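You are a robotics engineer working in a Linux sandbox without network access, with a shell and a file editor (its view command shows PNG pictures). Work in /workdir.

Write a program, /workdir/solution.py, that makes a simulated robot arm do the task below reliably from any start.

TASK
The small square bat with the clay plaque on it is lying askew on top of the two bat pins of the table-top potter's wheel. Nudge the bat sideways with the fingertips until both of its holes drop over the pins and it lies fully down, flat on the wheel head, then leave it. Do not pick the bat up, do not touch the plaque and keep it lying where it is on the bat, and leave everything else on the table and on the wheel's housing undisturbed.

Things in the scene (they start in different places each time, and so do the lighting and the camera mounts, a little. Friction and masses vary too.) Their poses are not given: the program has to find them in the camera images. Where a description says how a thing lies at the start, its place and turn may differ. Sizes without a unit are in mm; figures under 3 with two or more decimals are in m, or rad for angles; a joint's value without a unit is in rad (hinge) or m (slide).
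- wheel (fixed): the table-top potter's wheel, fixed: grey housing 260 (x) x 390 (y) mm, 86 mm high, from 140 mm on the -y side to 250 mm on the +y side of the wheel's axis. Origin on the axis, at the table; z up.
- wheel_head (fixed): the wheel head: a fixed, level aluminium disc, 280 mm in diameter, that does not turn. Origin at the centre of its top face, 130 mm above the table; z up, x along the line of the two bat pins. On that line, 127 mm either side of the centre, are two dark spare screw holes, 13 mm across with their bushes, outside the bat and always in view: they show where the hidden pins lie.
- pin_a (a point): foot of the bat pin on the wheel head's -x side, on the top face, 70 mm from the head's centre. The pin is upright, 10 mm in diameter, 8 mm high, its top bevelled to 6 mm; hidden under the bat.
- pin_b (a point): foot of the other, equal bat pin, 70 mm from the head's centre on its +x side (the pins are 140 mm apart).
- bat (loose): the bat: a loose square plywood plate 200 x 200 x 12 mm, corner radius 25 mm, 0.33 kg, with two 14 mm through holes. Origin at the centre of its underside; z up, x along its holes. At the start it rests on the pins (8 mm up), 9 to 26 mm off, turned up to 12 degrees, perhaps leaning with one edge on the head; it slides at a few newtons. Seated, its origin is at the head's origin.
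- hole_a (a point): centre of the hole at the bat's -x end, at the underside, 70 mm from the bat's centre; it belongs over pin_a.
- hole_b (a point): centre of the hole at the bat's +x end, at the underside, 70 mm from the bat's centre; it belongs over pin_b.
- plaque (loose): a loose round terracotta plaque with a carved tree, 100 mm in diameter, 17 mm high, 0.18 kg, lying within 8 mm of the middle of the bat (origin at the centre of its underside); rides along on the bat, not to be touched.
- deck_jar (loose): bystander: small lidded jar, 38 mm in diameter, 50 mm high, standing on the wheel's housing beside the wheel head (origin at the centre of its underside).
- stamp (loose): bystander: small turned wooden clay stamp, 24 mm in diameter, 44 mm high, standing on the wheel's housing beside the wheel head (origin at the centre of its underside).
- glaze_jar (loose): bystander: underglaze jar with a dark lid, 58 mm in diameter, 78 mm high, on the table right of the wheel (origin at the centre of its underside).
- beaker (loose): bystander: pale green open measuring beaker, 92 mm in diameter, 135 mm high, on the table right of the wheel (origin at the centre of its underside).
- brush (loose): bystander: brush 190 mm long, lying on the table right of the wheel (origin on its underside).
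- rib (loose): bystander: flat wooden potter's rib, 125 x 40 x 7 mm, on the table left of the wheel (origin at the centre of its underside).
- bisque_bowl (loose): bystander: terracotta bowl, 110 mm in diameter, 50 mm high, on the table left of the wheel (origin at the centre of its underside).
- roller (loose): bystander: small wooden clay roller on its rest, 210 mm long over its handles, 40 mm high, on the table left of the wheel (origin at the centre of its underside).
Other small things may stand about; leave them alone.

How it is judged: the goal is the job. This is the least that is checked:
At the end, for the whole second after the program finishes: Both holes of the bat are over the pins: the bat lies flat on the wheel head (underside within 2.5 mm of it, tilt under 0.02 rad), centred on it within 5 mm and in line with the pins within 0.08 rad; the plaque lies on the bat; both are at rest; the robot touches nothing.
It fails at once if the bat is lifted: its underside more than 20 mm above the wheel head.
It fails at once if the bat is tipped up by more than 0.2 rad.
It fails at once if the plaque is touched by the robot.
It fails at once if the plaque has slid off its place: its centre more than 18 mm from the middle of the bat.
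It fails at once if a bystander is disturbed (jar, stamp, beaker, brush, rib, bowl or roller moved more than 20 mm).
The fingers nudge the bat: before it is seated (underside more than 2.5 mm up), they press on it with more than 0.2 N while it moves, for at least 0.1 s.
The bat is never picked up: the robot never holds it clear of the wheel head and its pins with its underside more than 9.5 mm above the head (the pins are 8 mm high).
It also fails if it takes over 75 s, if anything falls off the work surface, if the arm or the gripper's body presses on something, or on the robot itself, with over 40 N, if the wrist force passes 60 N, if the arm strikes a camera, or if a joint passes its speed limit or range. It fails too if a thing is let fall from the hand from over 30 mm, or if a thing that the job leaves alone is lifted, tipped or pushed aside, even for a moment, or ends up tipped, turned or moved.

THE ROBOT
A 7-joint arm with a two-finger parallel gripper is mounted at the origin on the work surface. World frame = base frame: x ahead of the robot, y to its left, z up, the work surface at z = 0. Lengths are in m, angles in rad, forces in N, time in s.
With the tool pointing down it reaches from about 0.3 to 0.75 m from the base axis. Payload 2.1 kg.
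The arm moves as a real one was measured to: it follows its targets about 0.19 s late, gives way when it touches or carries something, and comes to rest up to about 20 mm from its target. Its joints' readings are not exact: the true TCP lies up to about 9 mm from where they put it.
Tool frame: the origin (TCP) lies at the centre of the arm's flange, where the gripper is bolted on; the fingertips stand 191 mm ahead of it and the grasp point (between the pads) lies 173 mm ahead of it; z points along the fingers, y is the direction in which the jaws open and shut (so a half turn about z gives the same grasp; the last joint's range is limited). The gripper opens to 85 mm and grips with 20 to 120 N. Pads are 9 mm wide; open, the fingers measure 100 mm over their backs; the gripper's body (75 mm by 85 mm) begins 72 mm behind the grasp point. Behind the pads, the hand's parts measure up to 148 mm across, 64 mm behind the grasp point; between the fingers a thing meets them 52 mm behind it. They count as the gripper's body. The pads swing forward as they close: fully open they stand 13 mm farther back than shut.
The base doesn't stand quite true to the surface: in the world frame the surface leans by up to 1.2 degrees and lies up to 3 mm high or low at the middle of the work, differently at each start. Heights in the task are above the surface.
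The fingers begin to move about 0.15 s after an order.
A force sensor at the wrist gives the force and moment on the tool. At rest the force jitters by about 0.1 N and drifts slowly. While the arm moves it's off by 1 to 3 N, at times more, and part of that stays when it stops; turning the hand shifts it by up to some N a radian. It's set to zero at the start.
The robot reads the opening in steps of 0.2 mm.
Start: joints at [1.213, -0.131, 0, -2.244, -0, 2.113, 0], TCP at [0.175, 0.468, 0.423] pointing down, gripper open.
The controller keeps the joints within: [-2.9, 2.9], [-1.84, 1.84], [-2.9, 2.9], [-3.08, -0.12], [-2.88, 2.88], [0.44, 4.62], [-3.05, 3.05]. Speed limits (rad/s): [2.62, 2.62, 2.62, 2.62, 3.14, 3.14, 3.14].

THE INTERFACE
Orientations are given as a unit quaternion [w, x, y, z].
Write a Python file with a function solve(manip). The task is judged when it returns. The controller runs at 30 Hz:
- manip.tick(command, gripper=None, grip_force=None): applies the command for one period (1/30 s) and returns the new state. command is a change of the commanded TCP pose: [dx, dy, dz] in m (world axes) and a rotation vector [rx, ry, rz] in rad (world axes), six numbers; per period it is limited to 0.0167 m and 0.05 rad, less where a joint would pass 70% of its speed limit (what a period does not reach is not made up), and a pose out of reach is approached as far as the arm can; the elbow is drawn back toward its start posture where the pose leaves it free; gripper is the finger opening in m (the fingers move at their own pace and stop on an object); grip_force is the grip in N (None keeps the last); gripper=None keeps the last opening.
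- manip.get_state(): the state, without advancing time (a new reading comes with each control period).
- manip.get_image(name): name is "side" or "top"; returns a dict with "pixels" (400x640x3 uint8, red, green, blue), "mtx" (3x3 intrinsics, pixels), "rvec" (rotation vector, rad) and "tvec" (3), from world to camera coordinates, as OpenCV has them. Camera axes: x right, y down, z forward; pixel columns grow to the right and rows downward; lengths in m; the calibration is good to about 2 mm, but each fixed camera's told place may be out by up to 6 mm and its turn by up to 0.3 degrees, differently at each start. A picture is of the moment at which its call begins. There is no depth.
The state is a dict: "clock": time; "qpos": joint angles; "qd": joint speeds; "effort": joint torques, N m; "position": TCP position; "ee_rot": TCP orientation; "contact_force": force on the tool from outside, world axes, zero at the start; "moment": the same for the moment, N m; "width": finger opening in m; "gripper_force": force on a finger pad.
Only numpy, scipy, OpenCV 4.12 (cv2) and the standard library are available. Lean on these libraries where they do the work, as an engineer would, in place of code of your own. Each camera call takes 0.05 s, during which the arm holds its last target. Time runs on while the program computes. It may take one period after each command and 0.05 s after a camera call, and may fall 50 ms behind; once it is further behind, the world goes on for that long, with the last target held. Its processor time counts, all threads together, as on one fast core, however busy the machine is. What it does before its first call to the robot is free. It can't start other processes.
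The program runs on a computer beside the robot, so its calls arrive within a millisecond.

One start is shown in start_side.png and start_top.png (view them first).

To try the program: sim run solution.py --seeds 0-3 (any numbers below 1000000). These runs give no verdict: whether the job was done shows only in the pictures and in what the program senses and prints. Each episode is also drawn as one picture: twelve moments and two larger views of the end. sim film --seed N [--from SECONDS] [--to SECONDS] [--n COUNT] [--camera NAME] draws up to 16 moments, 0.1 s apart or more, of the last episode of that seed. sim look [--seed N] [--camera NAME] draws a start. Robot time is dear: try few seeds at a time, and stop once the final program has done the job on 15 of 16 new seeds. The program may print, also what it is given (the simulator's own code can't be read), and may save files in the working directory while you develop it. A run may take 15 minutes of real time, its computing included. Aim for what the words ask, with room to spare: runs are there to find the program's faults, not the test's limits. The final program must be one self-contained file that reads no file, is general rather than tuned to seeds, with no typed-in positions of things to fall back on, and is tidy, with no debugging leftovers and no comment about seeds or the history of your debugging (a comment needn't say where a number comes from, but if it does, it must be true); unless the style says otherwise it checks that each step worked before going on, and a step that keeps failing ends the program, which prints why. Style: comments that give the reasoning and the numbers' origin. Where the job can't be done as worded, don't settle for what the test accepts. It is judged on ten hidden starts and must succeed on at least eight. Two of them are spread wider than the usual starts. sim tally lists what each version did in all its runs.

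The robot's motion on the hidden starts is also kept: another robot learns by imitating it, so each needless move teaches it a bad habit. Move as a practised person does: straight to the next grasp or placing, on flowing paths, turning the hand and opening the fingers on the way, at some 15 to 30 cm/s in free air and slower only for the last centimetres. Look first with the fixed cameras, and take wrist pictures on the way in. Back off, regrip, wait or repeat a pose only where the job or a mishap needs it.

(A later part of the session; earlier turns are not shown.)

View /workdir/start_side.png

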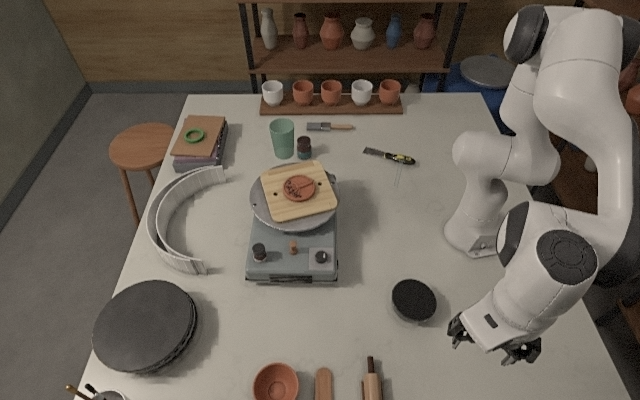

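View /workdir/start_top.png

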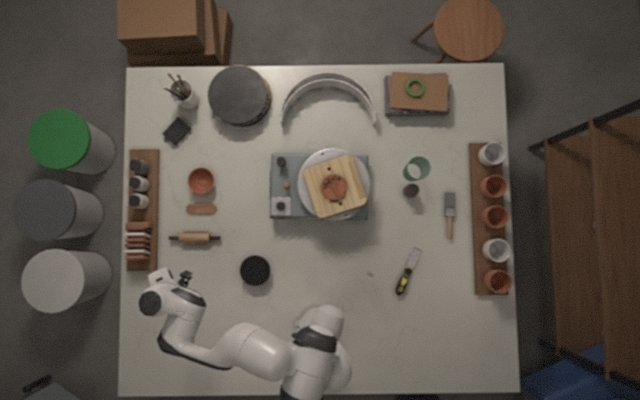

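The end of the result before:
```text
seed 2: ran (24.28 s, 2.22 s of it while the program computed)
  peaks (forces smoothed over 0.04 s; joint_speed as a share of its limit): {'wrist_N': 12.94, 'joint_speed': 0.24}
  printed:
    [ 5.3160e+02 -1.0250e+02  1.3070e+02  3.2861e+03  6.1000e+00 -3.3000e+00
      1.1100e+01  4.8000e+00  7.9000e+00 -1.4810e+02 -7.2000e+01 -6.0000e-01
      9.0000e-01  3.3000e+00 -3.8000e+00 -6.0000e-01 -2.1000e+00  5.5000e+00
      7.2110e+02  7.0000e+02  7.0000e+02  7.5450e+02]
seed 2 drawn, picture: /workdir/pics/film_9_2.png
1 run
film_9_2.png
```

```bash
cd /workdir; cat > dev/a1.py <<'E'
import sys,pickle;sys.path.insert(0,'dev')
from vision import *
np.set_printoptions(precision=1,suppress=True,linewidth=200)
d=pickle.load(open('data/e1.pkl','rb'));L=d['L'];print(d['n'])
for i,l in enumerate(L):
    if i%(6 if l['tag'] in('fly','close','hold') else 4)==0:
        e=(Rotation.from_quat(l['ee_rot'],scalar_first=True)*Rotation.from_quat(l['cr']).inv()).as_rotvec()
        tip=l['position']+Rotation.from_quat(l['ee_rot'],scalar_first=True).apply([0,0,.191])
        print('%.2f'%l['clock'],l['tag'],'cmd',l['cmd']*1e3,'err',(l['position']-l['cmd'])*1e3,e*1e3,'tip',tip*1e3,'F',l['contact_force'],'%.1f'%(l['width']*1e3))
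tiles=[]
I=d['I'];print([i[0] for i in I])
for j in [0,1,2,[i[0] for i in I].index('touch'),len(I)-5,len(I)-2]:
    tag,s,a,b=I[j]
    for im in(a,b):
        cam=Camera([im]);c=cam.project(d['x'][:3]+[-.04,0,.04]);h=70;k=500/(2*h);o=c-h
        t=cv2.warpAffine(cam.rgb,np.array([[k,0,-k*o[0]],[0,k,-k*o[1]]]),(500,500),flags=cv2.INTER_CUBIC).clip(0,255).astype(np.uint8)[...,::-1].copy()
        tip=s['position']+Rotation.from_quat(s['ee_rot'],scalar_first=True).apply([0,0,.191])
        cv2.circle(t,tuple(np.round((cam.project(tip)-o)*k).astype(int)),2,(0,0,255),-1);tiles.append(t)
cv2.imwrite('/tmp/z.png',cv2.vconcat([cv2.hconcat(tiles[i:i+4]) for i in range(0,12,4)]))
E
python3 dev/a1.py
```

View /tmp/z.png

View /workdir/pics/film_9_2.png

```text
[-1.  0.  0.]
2.45 fly cmd [175.2 468.1 420.8] err [-0.1  0.2 -0. ] [-0.1  0.   0.4] tip [174.8 467.7 229.8] F [ 0.1 -0.   0.1] 85.5
2.65 fly cmd [179.  458.4 420.2] err [-3.7  9.8  0.5] [-0.4  0.3 20.4] tip [175.  467.4 229.6] F [-0.1  0.2  0. ] 85.5
2.85 fly cmd [188.  435.7 418.6] err [-7.9 27.6 -2. ] [-8.1  5.3 56.1] tip [178.9 461.1 225.6] F [-0.9  1.  -0.1] 85.5
3.05 fly cmd [201.3 402.1 416.3] err [-9.5 42.7 -4.1] [-17.1  14.5  86.5] tip [189.  440.7 221.3] F [-0.1 -0.5  0.1] 85.5
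3.25 fly cmd [218.1 359.5 413.4] err [-10.2  52.   -2.4] [-17.4  25.2 103.9] tip [203.1 407.4 220.1] F [-1.   0.1  0.1] 85.5
3.45 fly cmd [237.7 310.1 410.1] err [-10.6  57.6  -0.4] [-15.9  29.5 117.3] tip [221.4 363.9 218.8] F [-0.7  1.   0.4] 85.5
3.65 fly cmd [259.1 256.  406.4] err [-10.7  60.6   0.5] [-12.5  29.1 127.3] tip [242.8 313.4 216.1] F [-0.2 -1.5  0. ] 85.5
3.85 fly cmd [281.6 199.1 402.6] err [-10.6  61.1   0.8] [ -5.2  25.7 133.3] tip [265.9 258.5 212.5] F [-1.4 -0.2  2.2] 85.5
4.05 fly cmd [304.4 141.5 398.7] err [-11.2  59.6   1.1] [  2.5  18.7 128.2] tip [289.4 201.1 208.8] F [ 1.7 -1.5 -1.4] 85.5
4.25 fly cmd [326.6  85.3 394.9] err [-13.   56.8   1.4] [  6.1  12.1 109.3] tip [311.1 143.  205.3] F [-0.2 -0.3  0.3] 85.5
4.45 fly cmd [347.5  32.5 391.3] err [-15.4  52.7   2. ] [ 7.5 12.4 92.2] tip [329.5  86.4 202.3] F [-0.4  0.4 -0.1] 85.5
4.65 fly cmd [366.2 -14.8 388.1] err [-21.8  46.5   2.2] [18.3  7.  80.6] tip [342.8  35.1 199.3] F [-1.2 -1.7  1. ] 85.5
4.85 fly cmd [381.9 -54.6 385.4] err [-24.3  40.4   2.9] [26.6 -3.3 65.6] tip [358.   -9.2 197.3] F [-1.3 -0.  -0.8] 85.5
5.05 fly cmd [393.9 -84.8 383.3] err [-21.4  32.2   2.6] [18.1 -7.2 48.8] tip [373.7 -49.1 195. ] F [-2.4 -1.  -0.6] 85.5
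5.25 fly cmd [ 401.3 -103.4  382.1] err [-16.2  21.7   1.2] [ 3.9 -4.5 28.6] tip [385.8 -81.  192.2] F [-0.8 -0.8  0.1] 85.5
5.45 hold cmd [ 403.3 -108.6  381.7] err [-9.8  8.6 -0.8] [ 2.1 -0.   1.5] tip [393.5 -99.6 189.9] F [-1.6 -1.5 -0.2] 85.5
5.65 hold cmd [ 403.3 -108.6  381.7] err [-6.3  1.8 -2.3] [  2.6   3.9 -11.6] tip [ 396.2 -106.3  188.4] F [-1.6 -1.  -0.3] 85.5
5.85 hold cmd [ 403.3 -108.6  381.7] err [-5.7  2.8 -2.1] [  1.6   5.  -12.6] tip [ 396.7 -105.4  188.6] F [-1.8 -1.2  0.2] 85.5
6.05 hold cmd [ 403.3 -108.6  381.7] err [-5.6  3.2 -1.6] [  1.1   4.7 -12.5] tip [ 396.7 -105.1  189.2] F [-2.  -0.8  0.3] 85.5
6.25 hold cmd [ 403.3 -108.6  381.7] err [-5.6  3.  -1.3] [  0.7   4.7 -12.8] tip [ 396.7 -105.4  189.4] F [-1.6 -1.1 -0. ] 85.5
6.55 close cmd [ 403.3 -108.6  381.7] err [-5.6  3.  -1.4] [ -0.    5.4 -12.8] tip [ 396.7 -105.6  189.3] F [-1.5 -0.9 -0. ] 85.5
6.75 close cmd [ 403.3 -108.6  381.7] err [-5.5  2.9 -1.4] [ -0.5   5.6 -12.9] tip [ 396.7 -105.8  189.3] F [-1.5 -0.9 -0.2] 74.4
6.95 close cmd [ 403.3 -108.6  381.7] err [-5.5  2.9 -1.3] [ -0.5   5.7 -12.9] tip [ 396.7 -105.7  189.4] F [-1.5 -0.9 -0.2] 44.5
7.15 close cmd [ 403.3 -108.6  381.7] err [-5.4  2.9 -1.3] [ -0.8   5.9 -13. ] tip [ 396.7 -105.8  189.4] F [-1.7 -0.8  0.2] 40.0
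7.35 close cmd [ 403.3 -108.6  381.7] err [-5.4  2.9 -1.3] [ -1.   6. -13.] tip [ 396.7 -105.8  189.5] F [-1.8 -0.8  0.1] 40.0
7.55 close cmd [ 403.3 -108.6  381.7] err [-5.4  2.9 -1.3] [ -1.2   6.2 -13.1] tip [ 396.7 -105.9  189.5] F [-1.7 -0.9  0.1] 40.0
7.75 close cmd [ 403.3 -108.6  381.7] err [-5.4  2.9 -1.2] [ -1.4   6.3 -13. ] tip [ 396.7 -105.9  189.5] F [-1.9 -0.8 -0.1] 40.0
7.95 close cmd [ 403.3 -108.6  381.7] err [-5.3  2.9 -1.2] [ -1.7   6.5 -13. ] tip [ 396.7 -106.   189.5] F [-1.8 -0.8  0.1] 40.0
8.25 close cmd [ 403.3 -108.6  381.7] err [-5.3  2.9 -1.2] [ -2.1   6.7 -13. ] tip [ 396.7 -106.1  189.5] F [-1.8 -0.8  0. ] 40.0
8.45 close cmd [ 403.3 -108.6  381.7] err [-5.3  2.9 -1.2] [ -2.1   6.8 -13.1] tip [ 396.7 -106.1  189.5] F [-1.7 -0.9 -0.1] 14.0
8.65 close cmd [ 403.3 -108.6  381.7] err [-5.3  2.9 -1.2] [ -2.1   6.8 -13.1] tip [ 396.7 -106.1  189.5] F [-1.6 -0.9 -0. ] 0.0
8.85 close cmd [ 403.3 -108.6  381.7] err [-5.3  2.9 -1.2] [ -2.2   6.8 -13.1] tip [ 396.7 -106.1  189.6] F [-1.7 -0.8 -0.1] 0.0
9.05 close cmd [ 403.3 -108.6  381.7] err [-5.3  2.8 -1.2] [ -2.3   7.  -13.3] tip [ 396.7 -106.2  189.6] F [-1.5 -1.  -0.1] 0.0
9.25 close cmd [ 403.3 -108.6  381.7] err [-5.3  2.9 -1.2] [ -2.4   7.  -13.2] tip [ 396.7 -106.2  189.6] F [-1.6 -0.9 -0. ] 0.0
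9.45 close cmd [ 403.3 -108.6  381.7] err [-5.3  2.8 -1.2] [ -2.5   7.1 -13.2] tip [ 396.7 -106.2  189.6] F [-1.8 -0.8 -0.2] 0.0
9.92 down cmd [ 403.3 -108.6  379.6] err [-5.2  2.8  0.8] [ -2.9   7.1 -13.3] tip [ 396.8 -106.3  189.4] F [-1.7 -1.2 -0.1] 0.0
10.05 down cmd [ 403.3 -108.6  376.8] err [-4.9  2.7  3.1] [ -3.    6.7 -13.2] tip [ 397.1 -106.4  188.9] F [-1.7 -1.   0.4] 0.0
10.18 down cmd [ 403.3 -108.6  374. ] err [-4.1  2.6  4.4] [ -3.1   6.7 -13.2] tip [ 397.9 -106.6  187.4] F [-2.  -1.4  0. ] 0.0
10.32 down cmd [ 403.3 -108.6  371.2] err [-3.2  2.3  4.9] [ -3.2   7.4 -13.3] tip [ 398.6 -106.9  185.1] F [-1.5 -1.  -0.4] 0.0
10.45 down cmd [ 403.3 -108.6  368.4] err [-2.2  2.   5.2] [ -3.3   8.3 -13.3] tip [ 399.4 -107.1  182.6] F [-1.7 -0.9  0.1] 0.0
10.68 down cmd [ 403.3 -108.6  365.6] err [-0.7  1.7  3.9] [ -3.5  10.  -13.2] tip [ 400.6 -107.5  178.5] F [-1.5 -0.7 -0.2] 0.0
10.82 down cmd [ 403.3 -108.6  362.8] err [-0.4  1.6  5.1] [ -3.5  10.5 -13.3] tip [ 400.9 -107.7  176.9] F [-1.4 -1.3  0.3] 0.0
10.95 down cmd [ 403.3 -108.6  360. ] err [-0.3  1.6  5.9] [ -3.6   9.9 -13.2] tip [ 401.1 -107.6  175. ] F [-1.5 -1.2  0.4] 0.0
11.08 down cmd [ 403.3 -108.6  357.2] err [-0.4  1.6  6.1] [ -3.6   9.7 -13.2] tip [ 401.  -107.6  172.3] F [-1.7 -1.1  0.5] 0.0
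11.22 down cmd [ 403.3 -108.6  354.4] err [-0.5  1.7  5.9] [ -3.6   9.9 -13.1] tip [ 400.9 -107.6  169.4] F [-1.7 -0.7  0.5] 0.0
11.45 down cmd [ 403.3 -108.6  351.6] err [-0.4  1.7  3.9] [ -3.6  10.6 -13.1] tip [ 400.8 -107.6  164.6] F [-1.7 -1.1  0.2] 0.0
11.58 down cmd [ 403.3 -108.6  348.8] err [-0.3  1.7  5.1] [ -3.7  10.7 -13. ] tip [ 400.9 -107.6  163. ] F [-1.4 -1.1 -0.3] 0.0
11.72 down cmd [ 403.3 -108.6  346. ] err [-0.3  1.6  6. ] [ -3.8  10.  -13.2] tip [ 401.1 -107.6  161. ] F [-1.4 -0.8  0.5] 0.0
11.85 down cmd [ 403.3 -108.6  343.2] err [-0.4  1.7  6.1] [ -3.8   9.9 -13.1] tip [ 401.  -107.6  158.4] F [-1.3 -1.3  0.6] 0.0
11.98 down cmd [ 403.3 -108.6  340.4] err [-0.4  1.7  6.1] [ -3.9   9.9 -13. ] tip [ 401.  -107.6  155.5] F [-1.7 -0.8  0.6] 0.0
12.22 down cmd [ 403.3 -108.6  337.6] err [-0.4  1.7  4. ] [ -3.8  10.7 -13. ] tip [ 400.9 -107.6  150.6] F [-1.2 -1.1  0.2] 0.0
12.35 down cmd [ 403.3 -108.6  334.8] err [-0.2  1.7  5.2] [ -3.9  10.7 -13. ] tip [ 401.  -107.6  149. ] F [-1.4 -1.   0.3] 0.0
12.48 down cmd [ 403.3 -108.6  332. ] err [-0.2  1.7  6.1] [ -4.1   9.9 -13. ] tip [ 401.2 -107.7  147.2] F [-1.4 -1.4  0.2] 0.0
12.62 down cmd [ 403.3 -108.6  329.2] err [-0.3  1.7  6.2] [ -4.1   9.9 -13. ] tip [ 401.1 -107.6  144.5] F [-1.5 -1.4  0.3] 0.0
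12.75 down cmd [ 403.3 -108.6  326.4] err [-0.4  1.7  6.1] [ -4.1  10.1 -13. ] tip [ 401.  -107.6  141.5] F [-1.2 -0.9  0.4] 0.0
12.98 down cmd [ 403.3 -108.6  323.6] err [-0.3  1.7  4.1] [ -4.1  10.8 -12.8] tip [ 400.9 -107.6  136.7] F [-1.5 -1.3 -0.2] 0.0
13.12 down cmd [ 403.3 -108.6  320.8] err [-0.2  1.7  5.3] [ -4.1  10.9 -12.9] tip [ 401.1 -107.6  135.1] F [-1.5 -0.9  0.2] 0.0
13.25 down cmd [ 403.3 -108.6  318. ] err [-0.2  1.7  6.1] [ -4.3  10.1 -12.9] tip [ 401.2 -107.7  133.2] F [-1.8 -0.5  0.6] 0.0
13.38 touch cmd [ 403.3 -108.6  316.6] err [-0.2  1.7  6.3] [ -4.3   9.5 -12.8] tip [ 401.3 -107.7  132. ] F [-4.6 -0.5  6.2] 0.0
13.52 touch cmd [ 403.3 -108.6  316.6] err [-0.2  1.7  6.3] [ -4.3   9.5 -12.7] tip [ 401.3 -107.7  132. ] F [-4.3 -0.3  6.5] 0.0
13.65 touch cmd [ 403.3 -108.6  316.6] err [-0.2  1.7  6.3] [ -4.2   9.5 -12.8] tip [ 401.2 -107.7  132. ] F [-4.3 -0.3  6.3] 0.0
13.78 touch cmd [ 403.3 -108.6  316.6] err [-0.2  1.7  6.4] [ -4.3   9.4 -12.8] tip [ 401.3 -107.7  132. ] F [-4.1 -0.3  5.6] 0.0
14.02 up cmd [ 403.3 -108.6  317.5] err [-0.2  1.7  5.5] [ -4.3   9.5 -12.8] tip [ 401.3 -107.7  132. ] F [-4.1 -0.5  5.3] 0.0
14.15 up cmd [ 403.3 -108.6  318.7] err [-0.2  1.7  4.3] [ -4.3   9.5 -12.7] tip [ 401.3 -107.7  132. ] F [-4.  -0.3  5.1] 0.0
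14.28 up cmd [ 403.3 -108.6  319.9] err [-0.2  1.7  3.1] [ -4.3   9.6 -12.8] tip [ 401.3 -107.7  132. ] F [-3.9 -0.4  4.9] 0.0
14.42 up cmd [ 403.3 -108.6  321.1] err [-0.2  1.7  1.9] [ -4.4   9.5 -12.7] tip [ 401.3 -107.7  132. ] F [-3.7 -0.3  4.6] 0.0
14.55 up cmd [ 403.3 -108.6  322.3] err [-0.2  1.7  0.7] [ -4.4   9.5 -12.7] tip [ 401.3 -107.7  132. ] F [-3.9 -0.4  4.4] 0.0
14.68 up cmd [ 403.3 -108.6  323.5] err [-0.2  1.7 -0.5] [ -4.5   9.5 -12.8] tip [ 401.3 -107.7  132. ] F [-3.7 -0.4  4.2] 0.0
14.82 up cmd [ 403.3 -108.6  324.7] err [-0.2  1.7 -1.7] [ -4.4   9.4 -12.7] tip [ 401.3 -107.7  132.1] F [-3.8 -0.5  4.1] 0.0
14.95 up cmd [ 403.3 -108.6  325.9] err [-0.2  1.7 -2.9] [ -4.5   9.5 -12.7] tip [ 401.3 -107.7  132. ] F [-3.7 -0.3  4. ] 0.0
15.08 up cmd [ 403.3 -108.6  327.1] err [-0.2  1.8 -4.1] [ -4.5   9.5 -12.6] tip [ 401.3 -107.7  132. ] F [-3.7 -0.5  3.2] 0.0
15.22 up cmd [ 403.3 -108.6  328.3] err [-0.2  1.7 -5.2] [ -4.6   9.4 -12.7] tip [ 401.3 -107.7  132.1] F [-3.3 -0.6  2.5] 0.0
15.35 up cmd [ 403.3 -108.6  329.5] err [-0.2  1.8 -6.4] [ -4.6   9.3 -12.7] tip [ 401.3 -107.7  132.1] F [-3.4 -0.4  1.5] 0.0
15.48 up cmd [ 403.3 -108.6  330.7] err [-0.2  1.7 -7.6] [ -4.6   9.3 -12.8] tip [ 401.3 -107.7  132.1] F [-2.1 -0.9  0.7] 0.0
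15.62 up cmd [ 403.3 -108.6  331.9] err [-0.2  1.7 -8.7] [ -4.7   9.  -12.9] tip [ 401.4 -107.7  132.2] F [-1.6 -0.9  0.2] 0.0
15.75 up cmd [ 403.3 -108.6  333.1] err [-0.2  1.7 -9.3] [ -5.    7.6 -13. ] tip [ 401.7 -107.8  132.8] F [-1.8 -0.7  0.2] 0.0
15.88 up cmd [ 403.3 -108.6  334.3] err [-0.1  1.7 -9.5] [ -5.6   5.4 -12.9] tip [ 402.2 -107.9  133.8] F [-1.6 -0.7  0.1] 0.0
16.02 lifted cmd [ 403.3 -108.6  334.6] err [-0.   1.7 -8.7] [ -6.1   2.8 -13.1] tip [ 402.7 -108.1  134.9] F [-1.6 -1.3  0.5] 0.0
16.15 lifted cmd [ 403.3 -108.6  334.6] err [ 0.   1.7 -7.9] [ -6.6   0.9 -13. ] tip [ 403.1 -108.1  135.7] F [-1.8 -1.   0. ] 0.0
16.28 lifted cmd [ 403.3 -108.6  334.6] err [ 0.   1.7 -7.7] [ -6.7   0.4 -13.1] tip [ 403.2 -108.2  135.9] F [-1.5 -0.9 -0.1] 0.0
16.42 lifted cmd [ 403.3 -108.6  334.6] err [-0.   1.7 -7.7] [ -6.7   0.5 -12.9] tip [ 403.2 -108.2  135.9] F [-1.6 -0.9  0.3] 0.0
16.75 push cmd [ 405.3 -108.6  334.6] err [-2.   1.7 -7.7] [ -6.7   0.4 -12.9] tip [ 403.2 -108.1  136. ] F [-1.7 -1.   0.1] 0.0
16.88 push cmd [ 407.3 -108.6  334.6] err [-3.6  1.9 -7.3] [ -6.8  -0.6 -12.6] tip [ 403.8 -108.   136.4] F [-1.8 -1.3  0.2] 0.0
17.12 push cmd [ 409.3 -108.6  334.6] err [-4.   2.2 -5.4] [ -7.7  -5.  -11.6] tip [ 406.2 -107.8  138.2] F [-1.6 -0.4 -0.1] 0.0
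17.25 push cmd [ 411.3 -108.6  334.6] err [-5.4  2.3 -4.7] [ -8.1  -6.8 -11.3] tip [ 407.2 -107.8  138.9] F [-1.7 -0.8 -0.2] 0.0
17.38 push cmd [ 413.3 -108.6  334.6] err [-6.7  2.4 -4. ] [ -8.4  -8.5 -11. ] tip [ 408.2 -107.8  139.7] F [-2.  -0.6 -0.1] 0.0
17.62 push cmd [ 415.3 -108.6  334.6] err [-8.3  2.6 -3.6] [ -8.7  -9.4 -10.4] tip [ 408.8 -107.7  140.1] F [-2.6 -1.1 -0.5] -0.0
17.75 push cmd [ 417.3 -108.6  334.6] err [-9.9  2.7 -3.6] [ -8.9  -9.4 -10. ] tip [ 409.2 -107.6  140.1] F [-3.1 -0.9 -0.9] 0.0
17.98 push cmd [ 419.3 -108.6  334.6] err [-9.3  2.9 -3.6] [-8.9 -9.5 -8.7] tip [ 411.8 -107.4  140. ] F [-2.9 -0.6 -0.1] 0.0
18.12 push cmd [ 421.3 -108.6  334.6] err [-9.9  2.8 -3.7] [-8.9 -9.4 -8.4] tip [ 413.1 -107.5  140. ] F [-2.6 -0.7 -0.1] 0.0
18.25 push cmd [ 423.3 -108.6  334.6] err [-10.5   2.8  -3.6] [-9.1 -9.7 -8. ] tip [ 414.7 -107.6  140. ] F [-2.6 -0.6 -0.1] 0.0
18.48 push cmd [ 425.3 -108.7  334.6] err [-9.1  2.5 -3.3] [ -9.3 -10.6  -7.2] tip [ 418.2 -107.9  140.3] F [-1.5 -0.6 -0.3] 0.0
18.62 push cmd [ 427.3 -108.7  334.6] err [-9.   2.3 -2.4] [ -9.9 -12.9  -6.9] tip [ 420.7 -108.3  141.3] F [-2.9 -0.9 -0.5] 0.0
18.85 push cmd [ 429.3 -108.7  334.6] err [-9.2  2.1 -2.6] [-10.1 -12.7  -6.2] tip [ 422.5 -108.5  141.1] F [-2.9 -0.7  0.6] 0.0
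18.98 push cmd [ 431.3 -108.7  334.6] err [-10.2   2.1  -2.6] [-10.3 -12.7  -5.8] tip [ 423.5 -108.6  141.1] F [-3.4 -0.4  0.3] 0.0
19.12 push cmd [ 433.3 -108.7  334.6] err [-11.4   2.   -2.5] [ -9.9 -10.5  -5.5] tip [ 423.9 -108.6  141.1] F [-4.6 -0.8  1.5] 0.0
19.35 push cmd [ 435.3 -108.7  334.6] err [-12.3   1.8  -2.6] [-8.8 -5.4 -5.4] tip [ 424.  -108.6  141.1] F [-5.7 -0.8  2. ] -0.0
19.48 push cmd [ 437.3 -108.7  334.6] err [-13.8   1.8  -2.5] [-8.5 -3.5 -5.2] tip [ 424.1 -108.6  141.1] F [-6.4 -0.6  2.1] -0.0
19.72 push cmd [ 439.3 -108.7  334.6] err [-14.6   1.6  -2.6] [-7.4  2.1 -4.7] tip [ 424.3 -108.5  141.1] F [-7.5 -0.9  3.1] -0.0
19.85 push cmd [ 441.3 -108.7  334.6] err [-16.1   1.6  -2.5] [-7.   4.3 -4.6] tip [ 424.4 -108.4  141.1] F [-8.1 -0.9  3. ] -0.0
19.98 push cmd [ 443.3 -108.7  334.6] err [-17.5   1.5  -2.5] [-6.5  6.8 -4.5] tip [ 424.5 -108.4  141.1] F [-8.8 -0.6  3.4] -0.0
20.22 push cmd [ 445.3 -108.7  334.6] err [-18.3   1.4  -2.5] [-5.4 12.4 -4.2] tip [ 424.6 -108.4  141.1] F [-10.   -0.6   4. ] -0.0
20.35 push cmd [ 447.3 -108.7  334.6] err [-19.8   1.2  -2.5] [-5.  14.6 -4.2] tip [ 424.6 -108.4  141.1] F [-10.6  -0.7   4.2] -0.0
20.58 push cmd [ 449.3 -108.7  334.6] err [-20.6   1.   -2.5] [-3.8 20.2 -4.1] tip [ 424.8 -108.4  141.2] F [-11.8  -0.6   4.8] -0.0
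20.72 push cmd [ 451.3 -108.7  334.6] err [-22.2   0.9  -2.5] [-3.3 22.5 -4. ] tip [ 424.8 -108.4  141.2] F [-12.1  -0.5   5. ] -0.0
20.85 end cmd [ 452.3 -108.7  334.6] err [-22.6   0.9  -2.5] [-2.8 25.3 -3.8] tip [ 424.8 -108.4  141.1] F [-13.1  -0.7   5.4] -0.0
20.98 end cmd [ 452.3 -108.7  334.6] err [-22.    0.7  -2.5] [-2.2 28.1 -3.9] tip [ 424.9 -108.4  141.2] F [-13.2  -0.7   5.7] -0.0
21.12 end cmd [ 452.3 -108.7  334.6] err [-21.8   0.7  -2.5] [-2.  29.2 -3.9] tip [ 424.9 -108.5  141.2] F [-13.4  -0.5   5.8] -0.0
21.25 end cmd [ 452.3 -108.7  334.6] err [-21.8   0.7  -2.5] [-1.9 29.4 -3.9] tip [ 424.9 -108.4  141.2] F [-13.2  -0.5   5.7] -0.0
21.48 away cmd [ 451.4 -108.7  336.3] err [-20.9   0.7  -4.2] [-1.9 29.3 -3.9] tip [ 424.9 -108.4  141.2] F [-13.3  -0.4   5.7] -0.0
21.62 away cmd [ 448.1 -108.7  342.9] err [-17.6   0.6 -10.7] [-1.8 29.8 -4. ] tip [ 424.8 -108.5  141.3] F [-12.2  -0.5   3.7] -0.0
21.75 away cmd [ 443.1 -108.7  352.9] err [-12.5   0.6 -20.5] [-1.6 30.8 -3.9] tip [ 424.8 -108.4  141.5] F [-9.8 -0.3 -0.6] 0.0
21.88 away cmd [ 437.3 -108.7  364.6] err [ -6.2   0.6 -31. ] [-1.1 33.4 -3.5] tip [ 424.7 -108.3  142.7] F [-7.7 -1.  -1.7] 0.0
22.02 away cmd [ 431.4 -108.7  376.3] err [  0.2   0.4 -36.5] [-1.3 32.6 -3.7] tip [ 425.4 -108.5  149. ] F [-2.8 -1.7 -1.9] 0.0
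22.15 away cmd [ 426.4 -108.7  386.3] err [  7.3  -0.2 -30.9] [-6.   9.1 -4.5] tip [ 432.  -110.   164.5] F [-1.6 -1.4  1.6] 0.0
22.28 away cmd [ 423.1 -108.6  392.9] err [  9.    0.2 -21. ] [-8.6 -3.6 -4.8] tip [ 432.8 -110.1  181. ] F [-1.7 -1.5  0.8] 0.0
22.42  cmd [ 422.3 -108.6  394.6] err [  6.    1.  -11.3] [-9.3 -8.5 -5.1] tip [ 429.9 -109.4  192.4] F [-1.8 -1.3  0.7] 0.0
22.55  cmd [ 422.3 -108.6  394.6] err [ 3.8  1.4 -5.5] [ -9.7 -11.4  -5.5] tip [ 428.3 -109.1  198.2] F [-1.6 -1.   0.1] 0.0
22.68  cmd [ 422.3 -108.6  394.6] err [ 3.4  1.4 -4.6] [ -9.7 -11.5  -5.6] tip [ 427.9 -109.1  199. ] F [-1.7 -0.9 -0.2] 0.0
22.82  cmd [ 422.3 -108.6  394.6] err [ 3.3  1.4 -4.6] [ -9.6 -11.1  -5.7] tip [ 427.8 -109.1  199. ] F [-1.6 -1.1  0.1] 0.0
['open', 'half', 'shut', 'down', 'down', 'down', 'down', 'down', 'touch', 'lifted', 'push', 'push', 'push', 'push', 'push', 'push', 'push', 'push', 'push', 'push', 'end', 'away']
```

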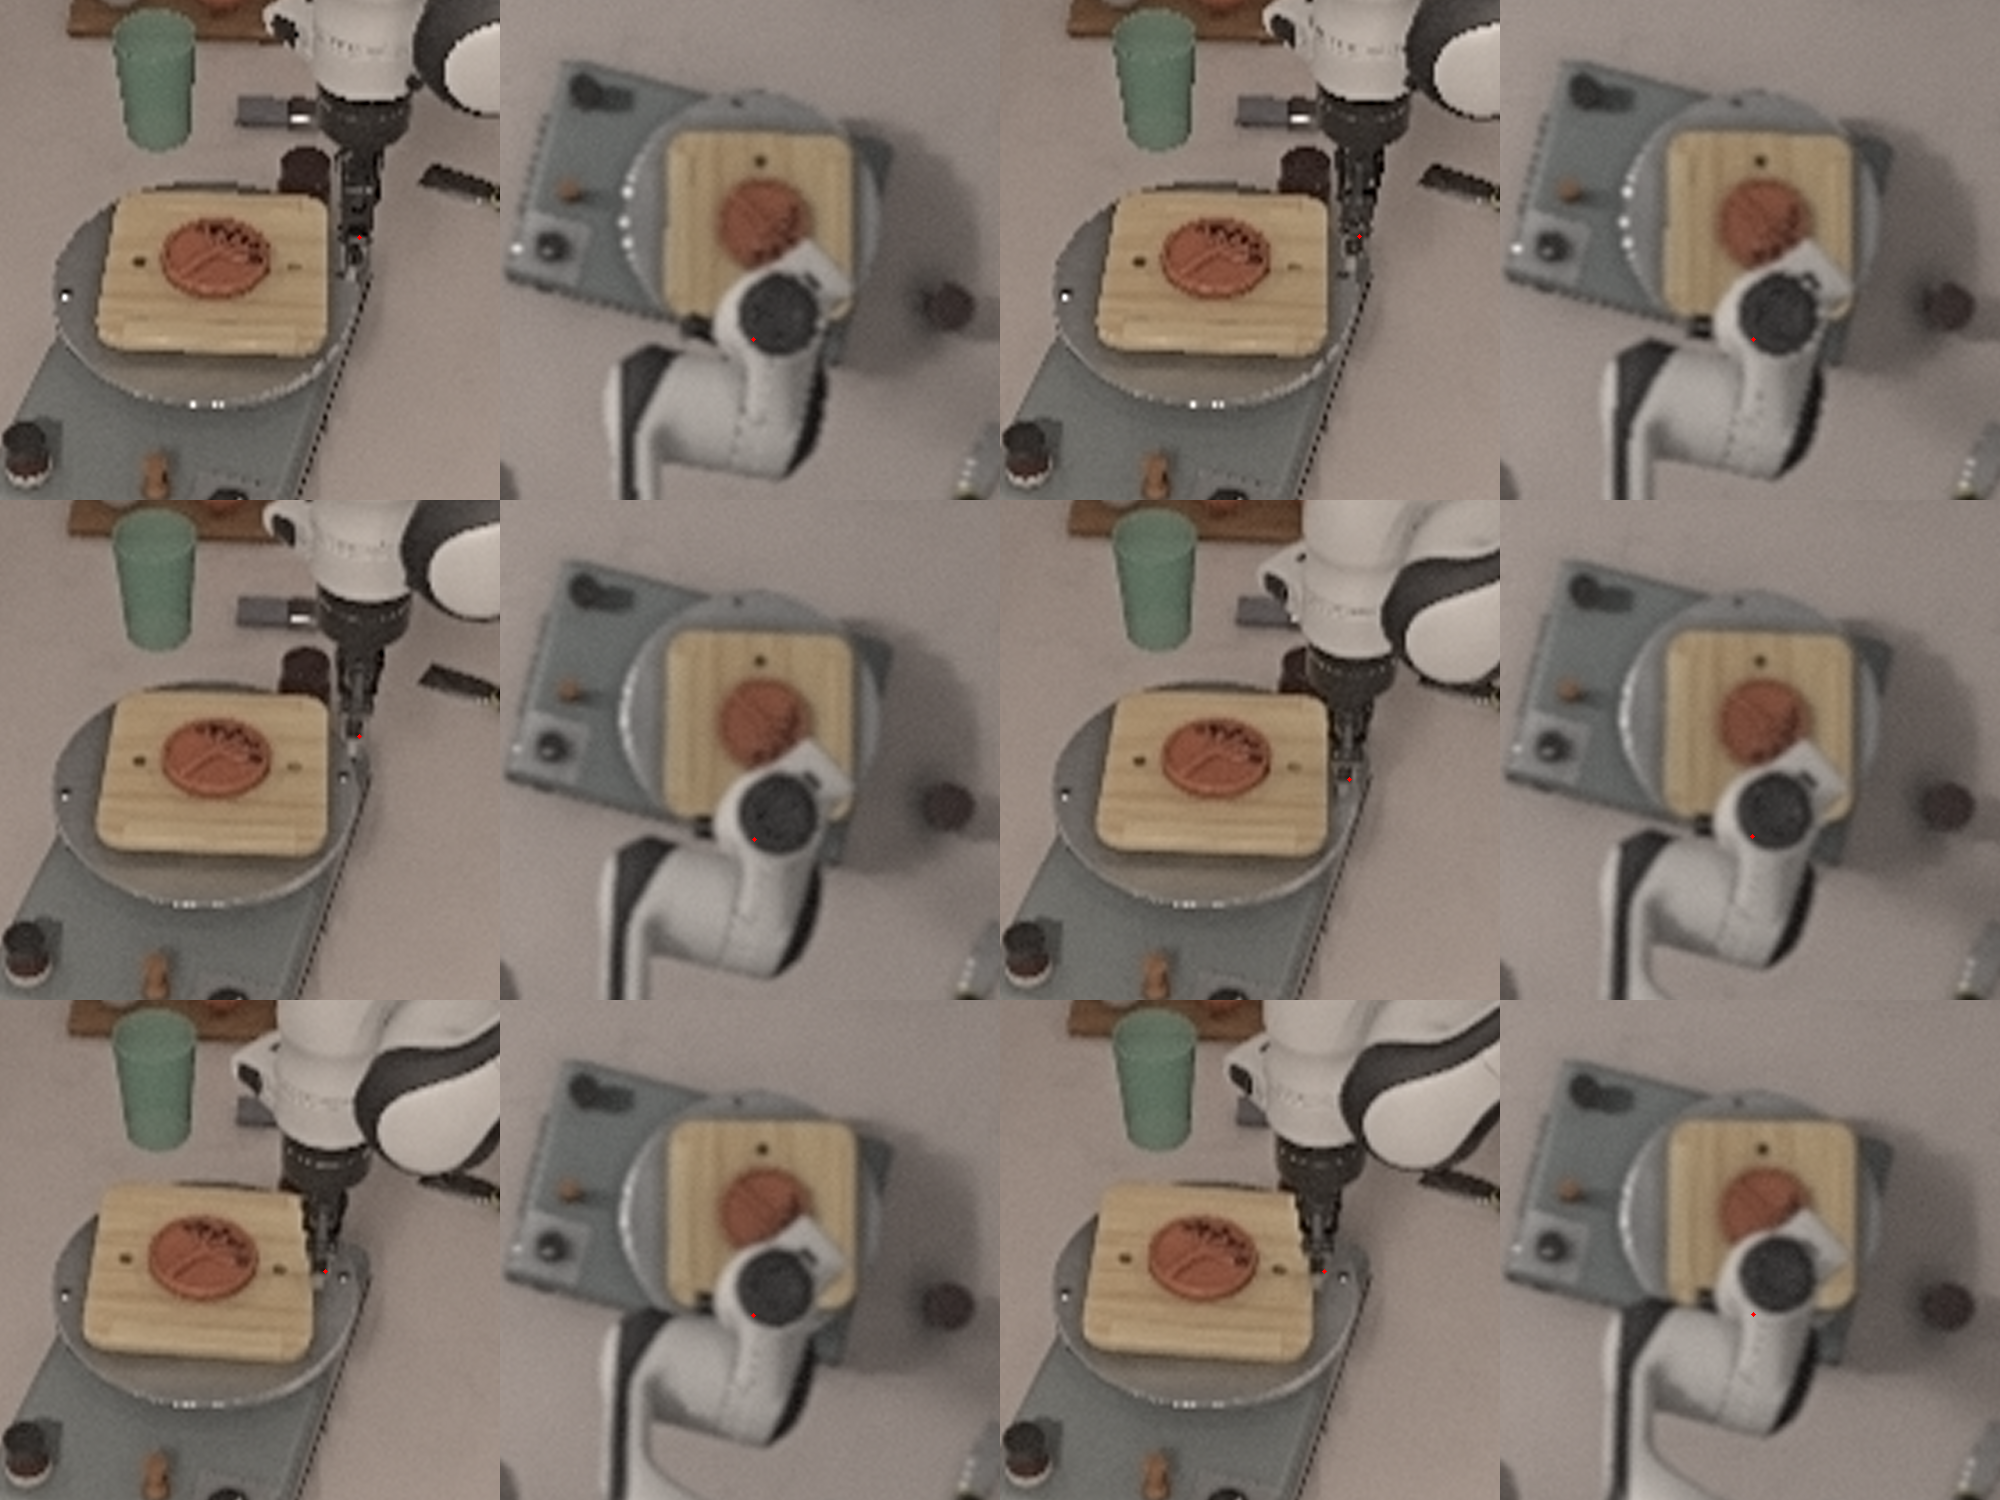

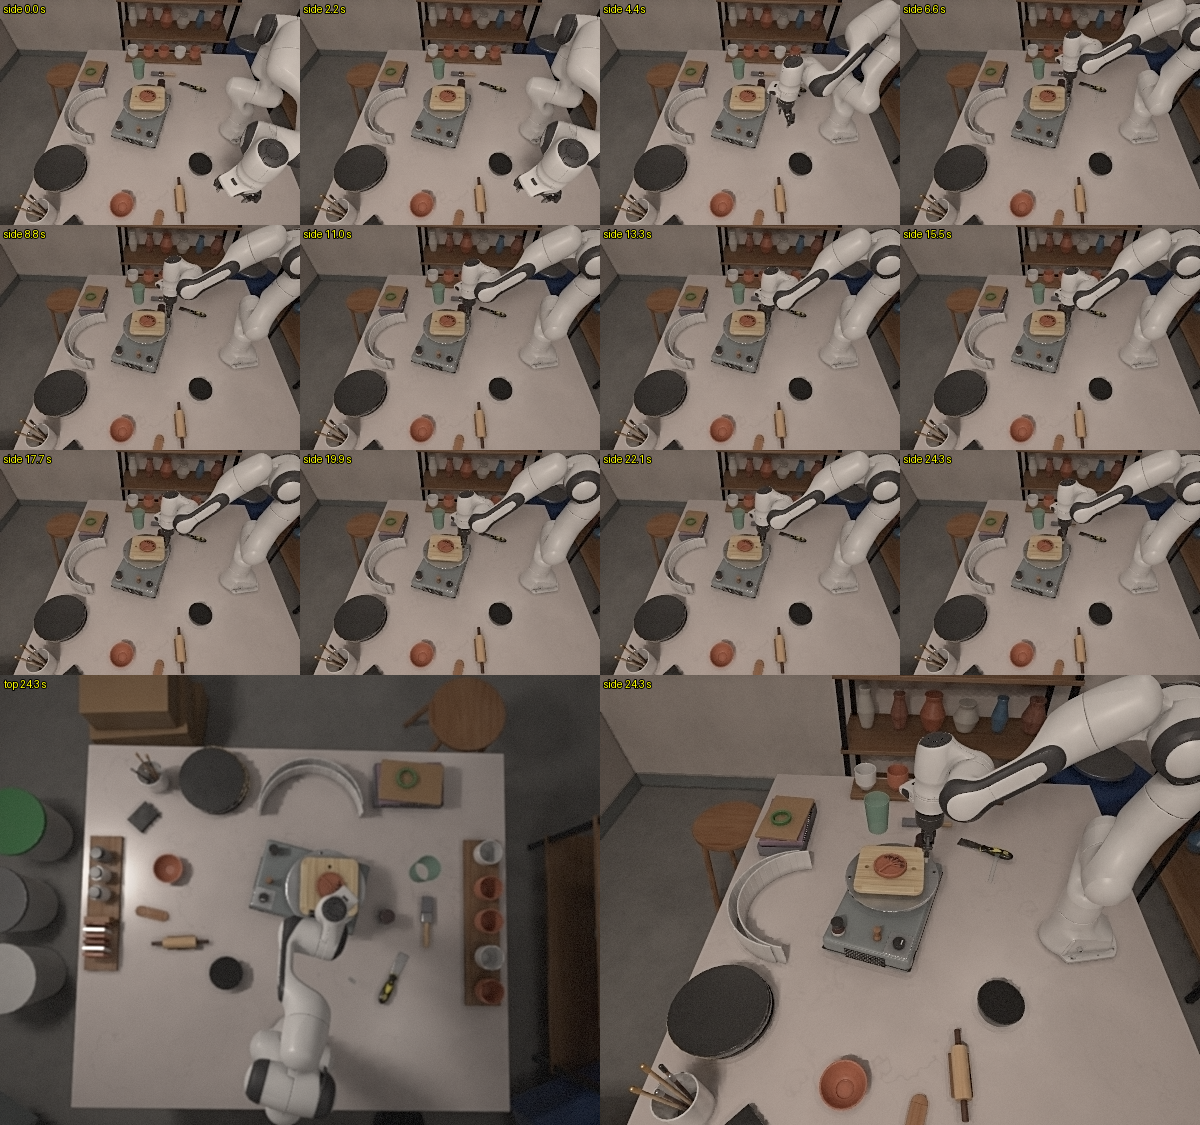

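```bash
cd /workdir; cat > dev/a2.py <<'E'
import sys,pickle;sys.path.insert(0,'dev')
from vision import *
d=pickle.load(open('data/e1.pkl','rb'));I=d['I'];x=d['x']
tiles=[]
def crop(im,s,zt,h,shift):
    cam=Camera([im]);cam.centre=cam.told+shift;R=Rotation.from_quat(s['ee_rot'],scalar_first=True)
    c=cam.project(s['position']+R.apply([0,0,zt]));k=600/(2*h);o=c-h
    t=cv2.warpAffine(cam.rgb*1.4,np.array([[k,0,-k*o[0]],[0,k,-k*o[1]]]),(600,600),flags=cv2.INTER_CUBIC).clip(0,255).astype(np.uint8)[...,::-1].copy()
    for z in (-.2,-.18,-.16,0,.178,.191): cv2.circle(t,tuple(np.round((cam.project(s['position']+R.apply([0,0,z]))-o)*k).astype(int)),2,(0,0,255),-1)
    tiles.append(t)
crop(I[8][2],I[8][1],-.16,30,x[15:18]);crop(I[8][3],I[8][1],-.18,30,x[12:15]);crop(I[8][2],I[8][1],.11,35,x[15:18])
for j in (0,3,7):
    e=pickle.load(open(f'data/s{j}.pkl','rb'));crop(e['side'][0],e['state'],.1 if j else -.1,70,0)
cv2.imwrite('/tmp/z.png',cv2.vconcat([cv2.hconcat(tiles[i:i+3]) for i in range(0,6,3)]))
E
python3 dev/a2.py
```

View /tmp/z.png

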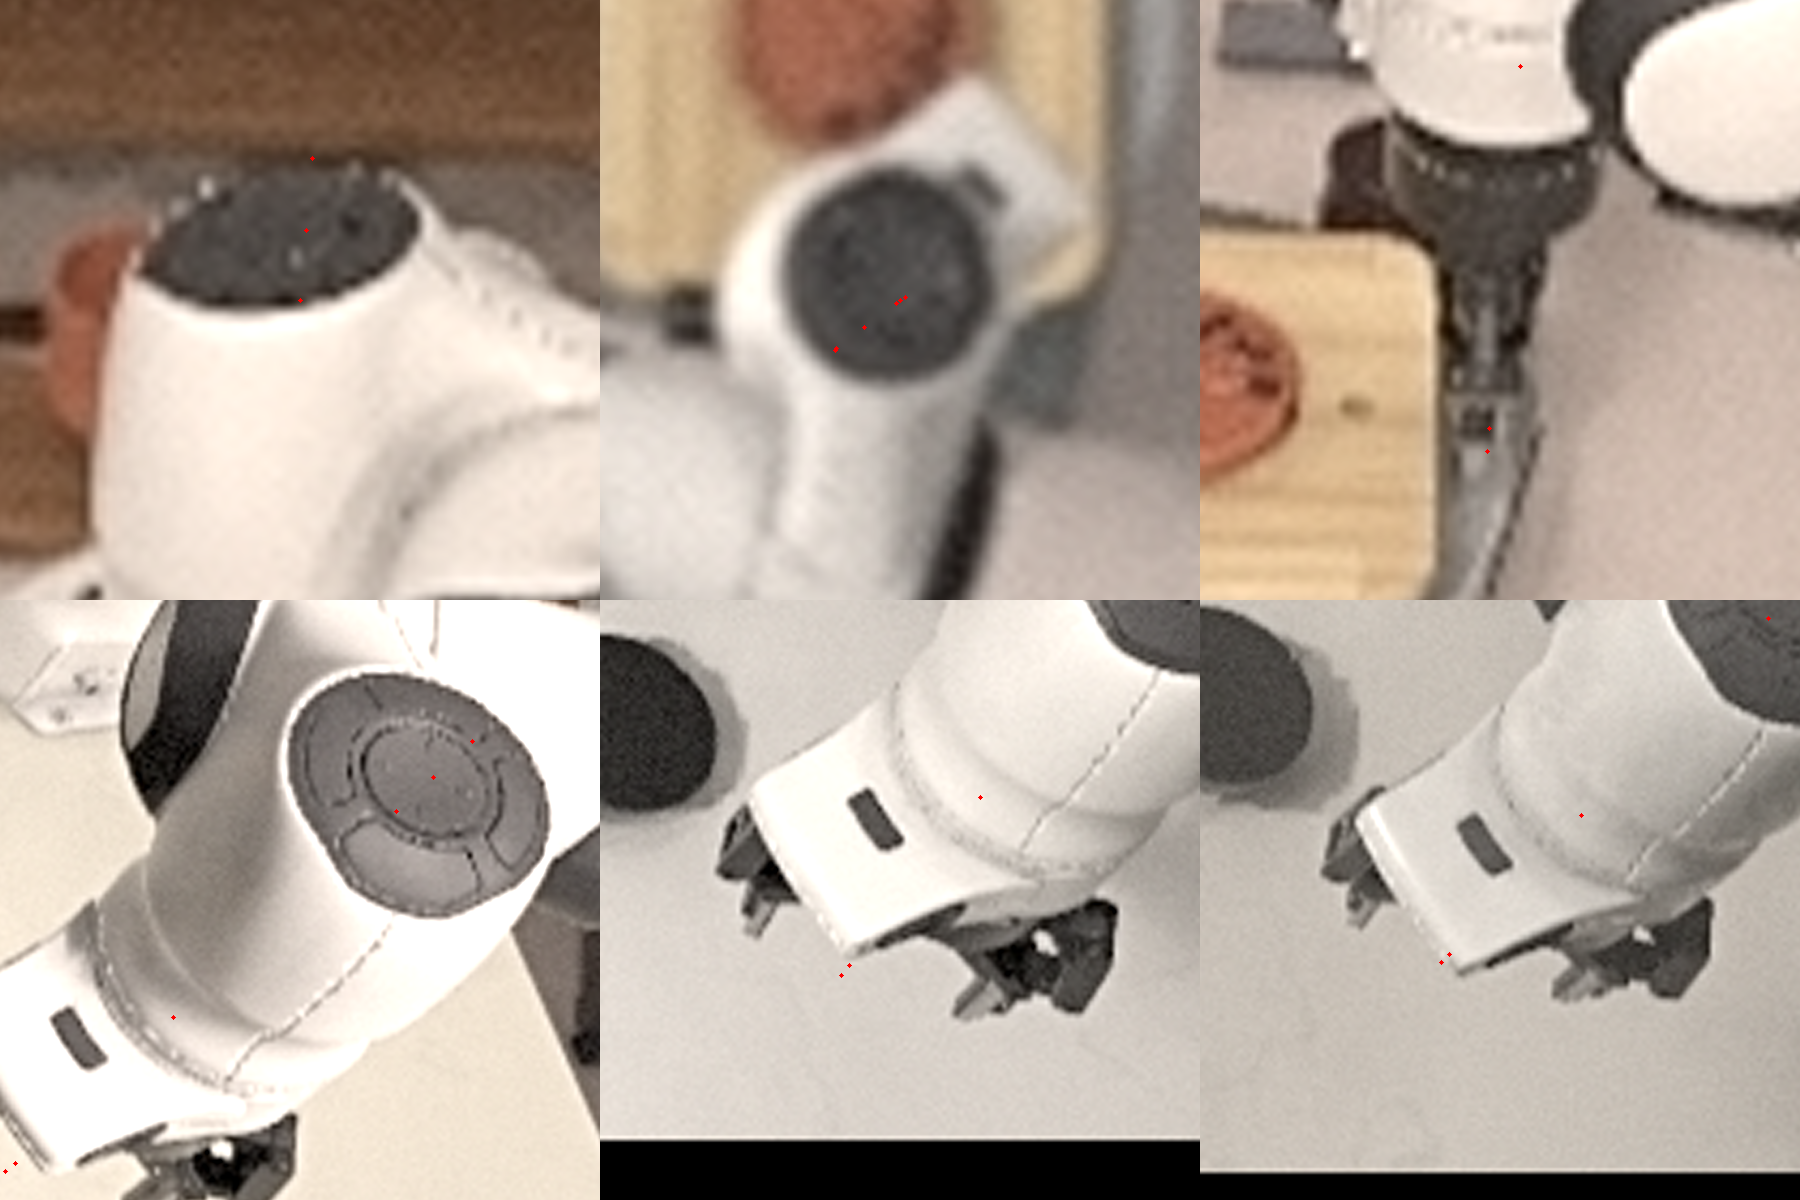

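```bash
cd /workdir; cat dev/vision.py > dev/e2.py; cat >> dev/e2.py <<'E'

import pickle,os
def solve(m):
    shots={n:[m.get_image(n) for _ in range(2)] for n in("top","side")}
    top,side=Camera(shots['top']),Camera(shots['side'])
    x=survey(top,side)
    head,bat=x[:6],x[6:12]
    s=m.get_state();L=[];I=[]
    rot=lambda s:Rotation.from_quat(s['ee_rot'],scalar_first=True)
    T=np.array([0,0,.178])
    down=lambda yaw:Rotation.from_euler('xz',[np.pi,yaw])
    y0=np.arctan2(*rot(s).as_matrix()[1::-1,0])
    S=dict(p=s['position'].copy(),r=rot(s),s=s,ref=np.r_[s['position']+rot(s).apply(T),y0],I=np.zeros(6),kp=1,ki=2,t=s['clock'])
    def go(ref,vel,tag=''):
        s=m.get_state();dt=s['clock']-S['t'];S['t']=s['clock']
        e=np.r_[ref[:3]-s['position']-rot(s).apply(T),(down(ref[3])*rot(s).inv()).as_rotvec()]
        S['I']+=S['ki']*e*min(dt,.1)
        u=S['kp']*e+S['I']+.19*np.r_[vel[:3],0,0,vel[3]]
        r=Rotation.from_rotvec(u[3:])*down(ref[3]);p=ref[:3]+u[:3]-r.apply(T)
        dp=p-S['p'];dr=(r*S['r'].inv()).as_rotvec()
        dp*=min(1,.016/max(1e-9,np.linalg.norm(dp)));dr*=min(1,.048/max(1e-9,np.linalg.norm(dr)))
        S['s']=m.tick(np.r_[dp,dr]);S['p']=S['p']+dp;S['r']=Rotation.from_rotvec(dr)*S['r'];S['ref']=ref.copy()
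        L.append(dict(s,cmd=S['p'].copy(),cr=S['r'].as_quat(),tag=tag,e=e,u=u,ref=ref.copy(),kp=S['kp'],ki=S['ki']))
    def snap(tag):
        for n in('top','side'):
            I.append((tag,n,m.get_state(),m.get_image(n)));go(S['ref'],np.zeros(4),tag)
    def move(q,D,tag='',cam=0,stop=None):
        q0=S['ref'].copy();t0=m.get_state()['clock'];k=0
        while (u:=(m.get_state()['clock']-t0)/D)<1:
            go(q0+u*u*(3-2*u)*(q-q0),6*u*(1-u)*(q-q0)/D,tag);k+=1
            if cam and k%cam==0:m.get_image('top')
            if stop and stop():return
        S['ref']=q.copy()
    def hold(D,tag='hold'): move(S['ref'].copy(),D,tag)
    k=np.argmin(NORMALS@bat[:3]);n=turn(*head[3:])@turn(bat[3])@NORMALS[k];n[2]=0
    yaw=np.arctan2(n[1],n[0]);yaw=(yaw+np.pi/2)%np.pi-np.pi/2
    p=place(head,place(bat,NORMALS[k]*.122));p[2]=head[2]+.05
    q=np.r_[p,yaw]
    move(q,3,'fly');hold(.5);snap('hover')
    if not os.path.exists('data/e2_0.pkl'):
        for kp,ki in((1,4),(2,6),(3,10),(4,16)):
            S['kp'],S['ki']=kp,ki
            for d in([0,0,-.015,0],[.03,0,-.015,.1],[.03,.02,-.015,0],[0,0,0,0]): move(q+d,1.2,'tune',3)
    S['kp'],S['ki']=2,6
    move(q-[0,0,.035,0],.8,'down');snap('low');f0=S['s']['contact_force'][2]
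    move(q-[0,0,.065,0],2.5,'down',0,lambda:S['s']['contact_force'][2]-f0>3)
    s=S['s'];tip=s['position']+rot(s).apply(T);print('touch',tip,head[:3],s['contact_force'])
    I.append(('touch','side',s,m.get_image('side')))
    move(q,1,'up');move(np.r_[head[:2]-n[:2]*.12,q[2]+.02,-yaw],1.5,'over');hold(.3);snap('other')
    pickle.dump(dict(L=L,I=I,x=x,shots=shots,n=n),open('data/e2_%d.pkl'%len([f for f in os.listdir('data') if f.startswith('e2')]),'wb'))
E
sim run dev/e2.py --seeds 0
cat > dev/a3.py <<'E'
import pickle,numpy as np,sys
np.set_printoptions(precision=1,suppress=True,linewidth=200)
L=pickle.load(open('data/e2_0.pkl','rb'))['L']
for i,l in enumerate(L):
    if i%3==0 and l['tag']!='tune' or i%3==0 and l['kp'] in(2,4): print('%.2f'%l['clock'],l['tag'],l['kp'],'ref',l['ref']*1e3,'e',l['e']*1e3,'u',l['u']*1e3,'F',l['contact_force'])
for kp in(1,2,3,4):
    e=np.array([l['e'] for l in L if l['tag']=='tune' and l['kp']==kp])*1e3;F=np.array([l['contact_force'] for l in L if l['tag']=='tune' and l['kp']==kp]);print(kp,e.std(0),abs(e).max(0),F.std(0))
E
python3 dev/a3.py
```

```text
seed 0: stopped at 15.22 s: the force at the wrist passed 60 N (15.22 s, 0.84 s of it while the program computed)
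  peaks (forces smoothed over 0.04 s; joint_speed as a share of its limit): {'wrist_N': 64.59, 'joint_speed': 0.45}
seed 0 drawn, picture: /workdir/pics/film_10_0.png
1 run
Traceback (most recent call last):
  File "/workdir/dev/a3.py", line 3, in <module>
    L=pickle.load(open('data/e2_0.pkl','rb'))['L']
                  ~~~~^^^^^^^^^^^^^^^^^^^^^^
FileNotFoundError: [Errno 2] No such file or directory: 'data/e2_0.pkl'
```

View /workdir/pics/film_10_0.png

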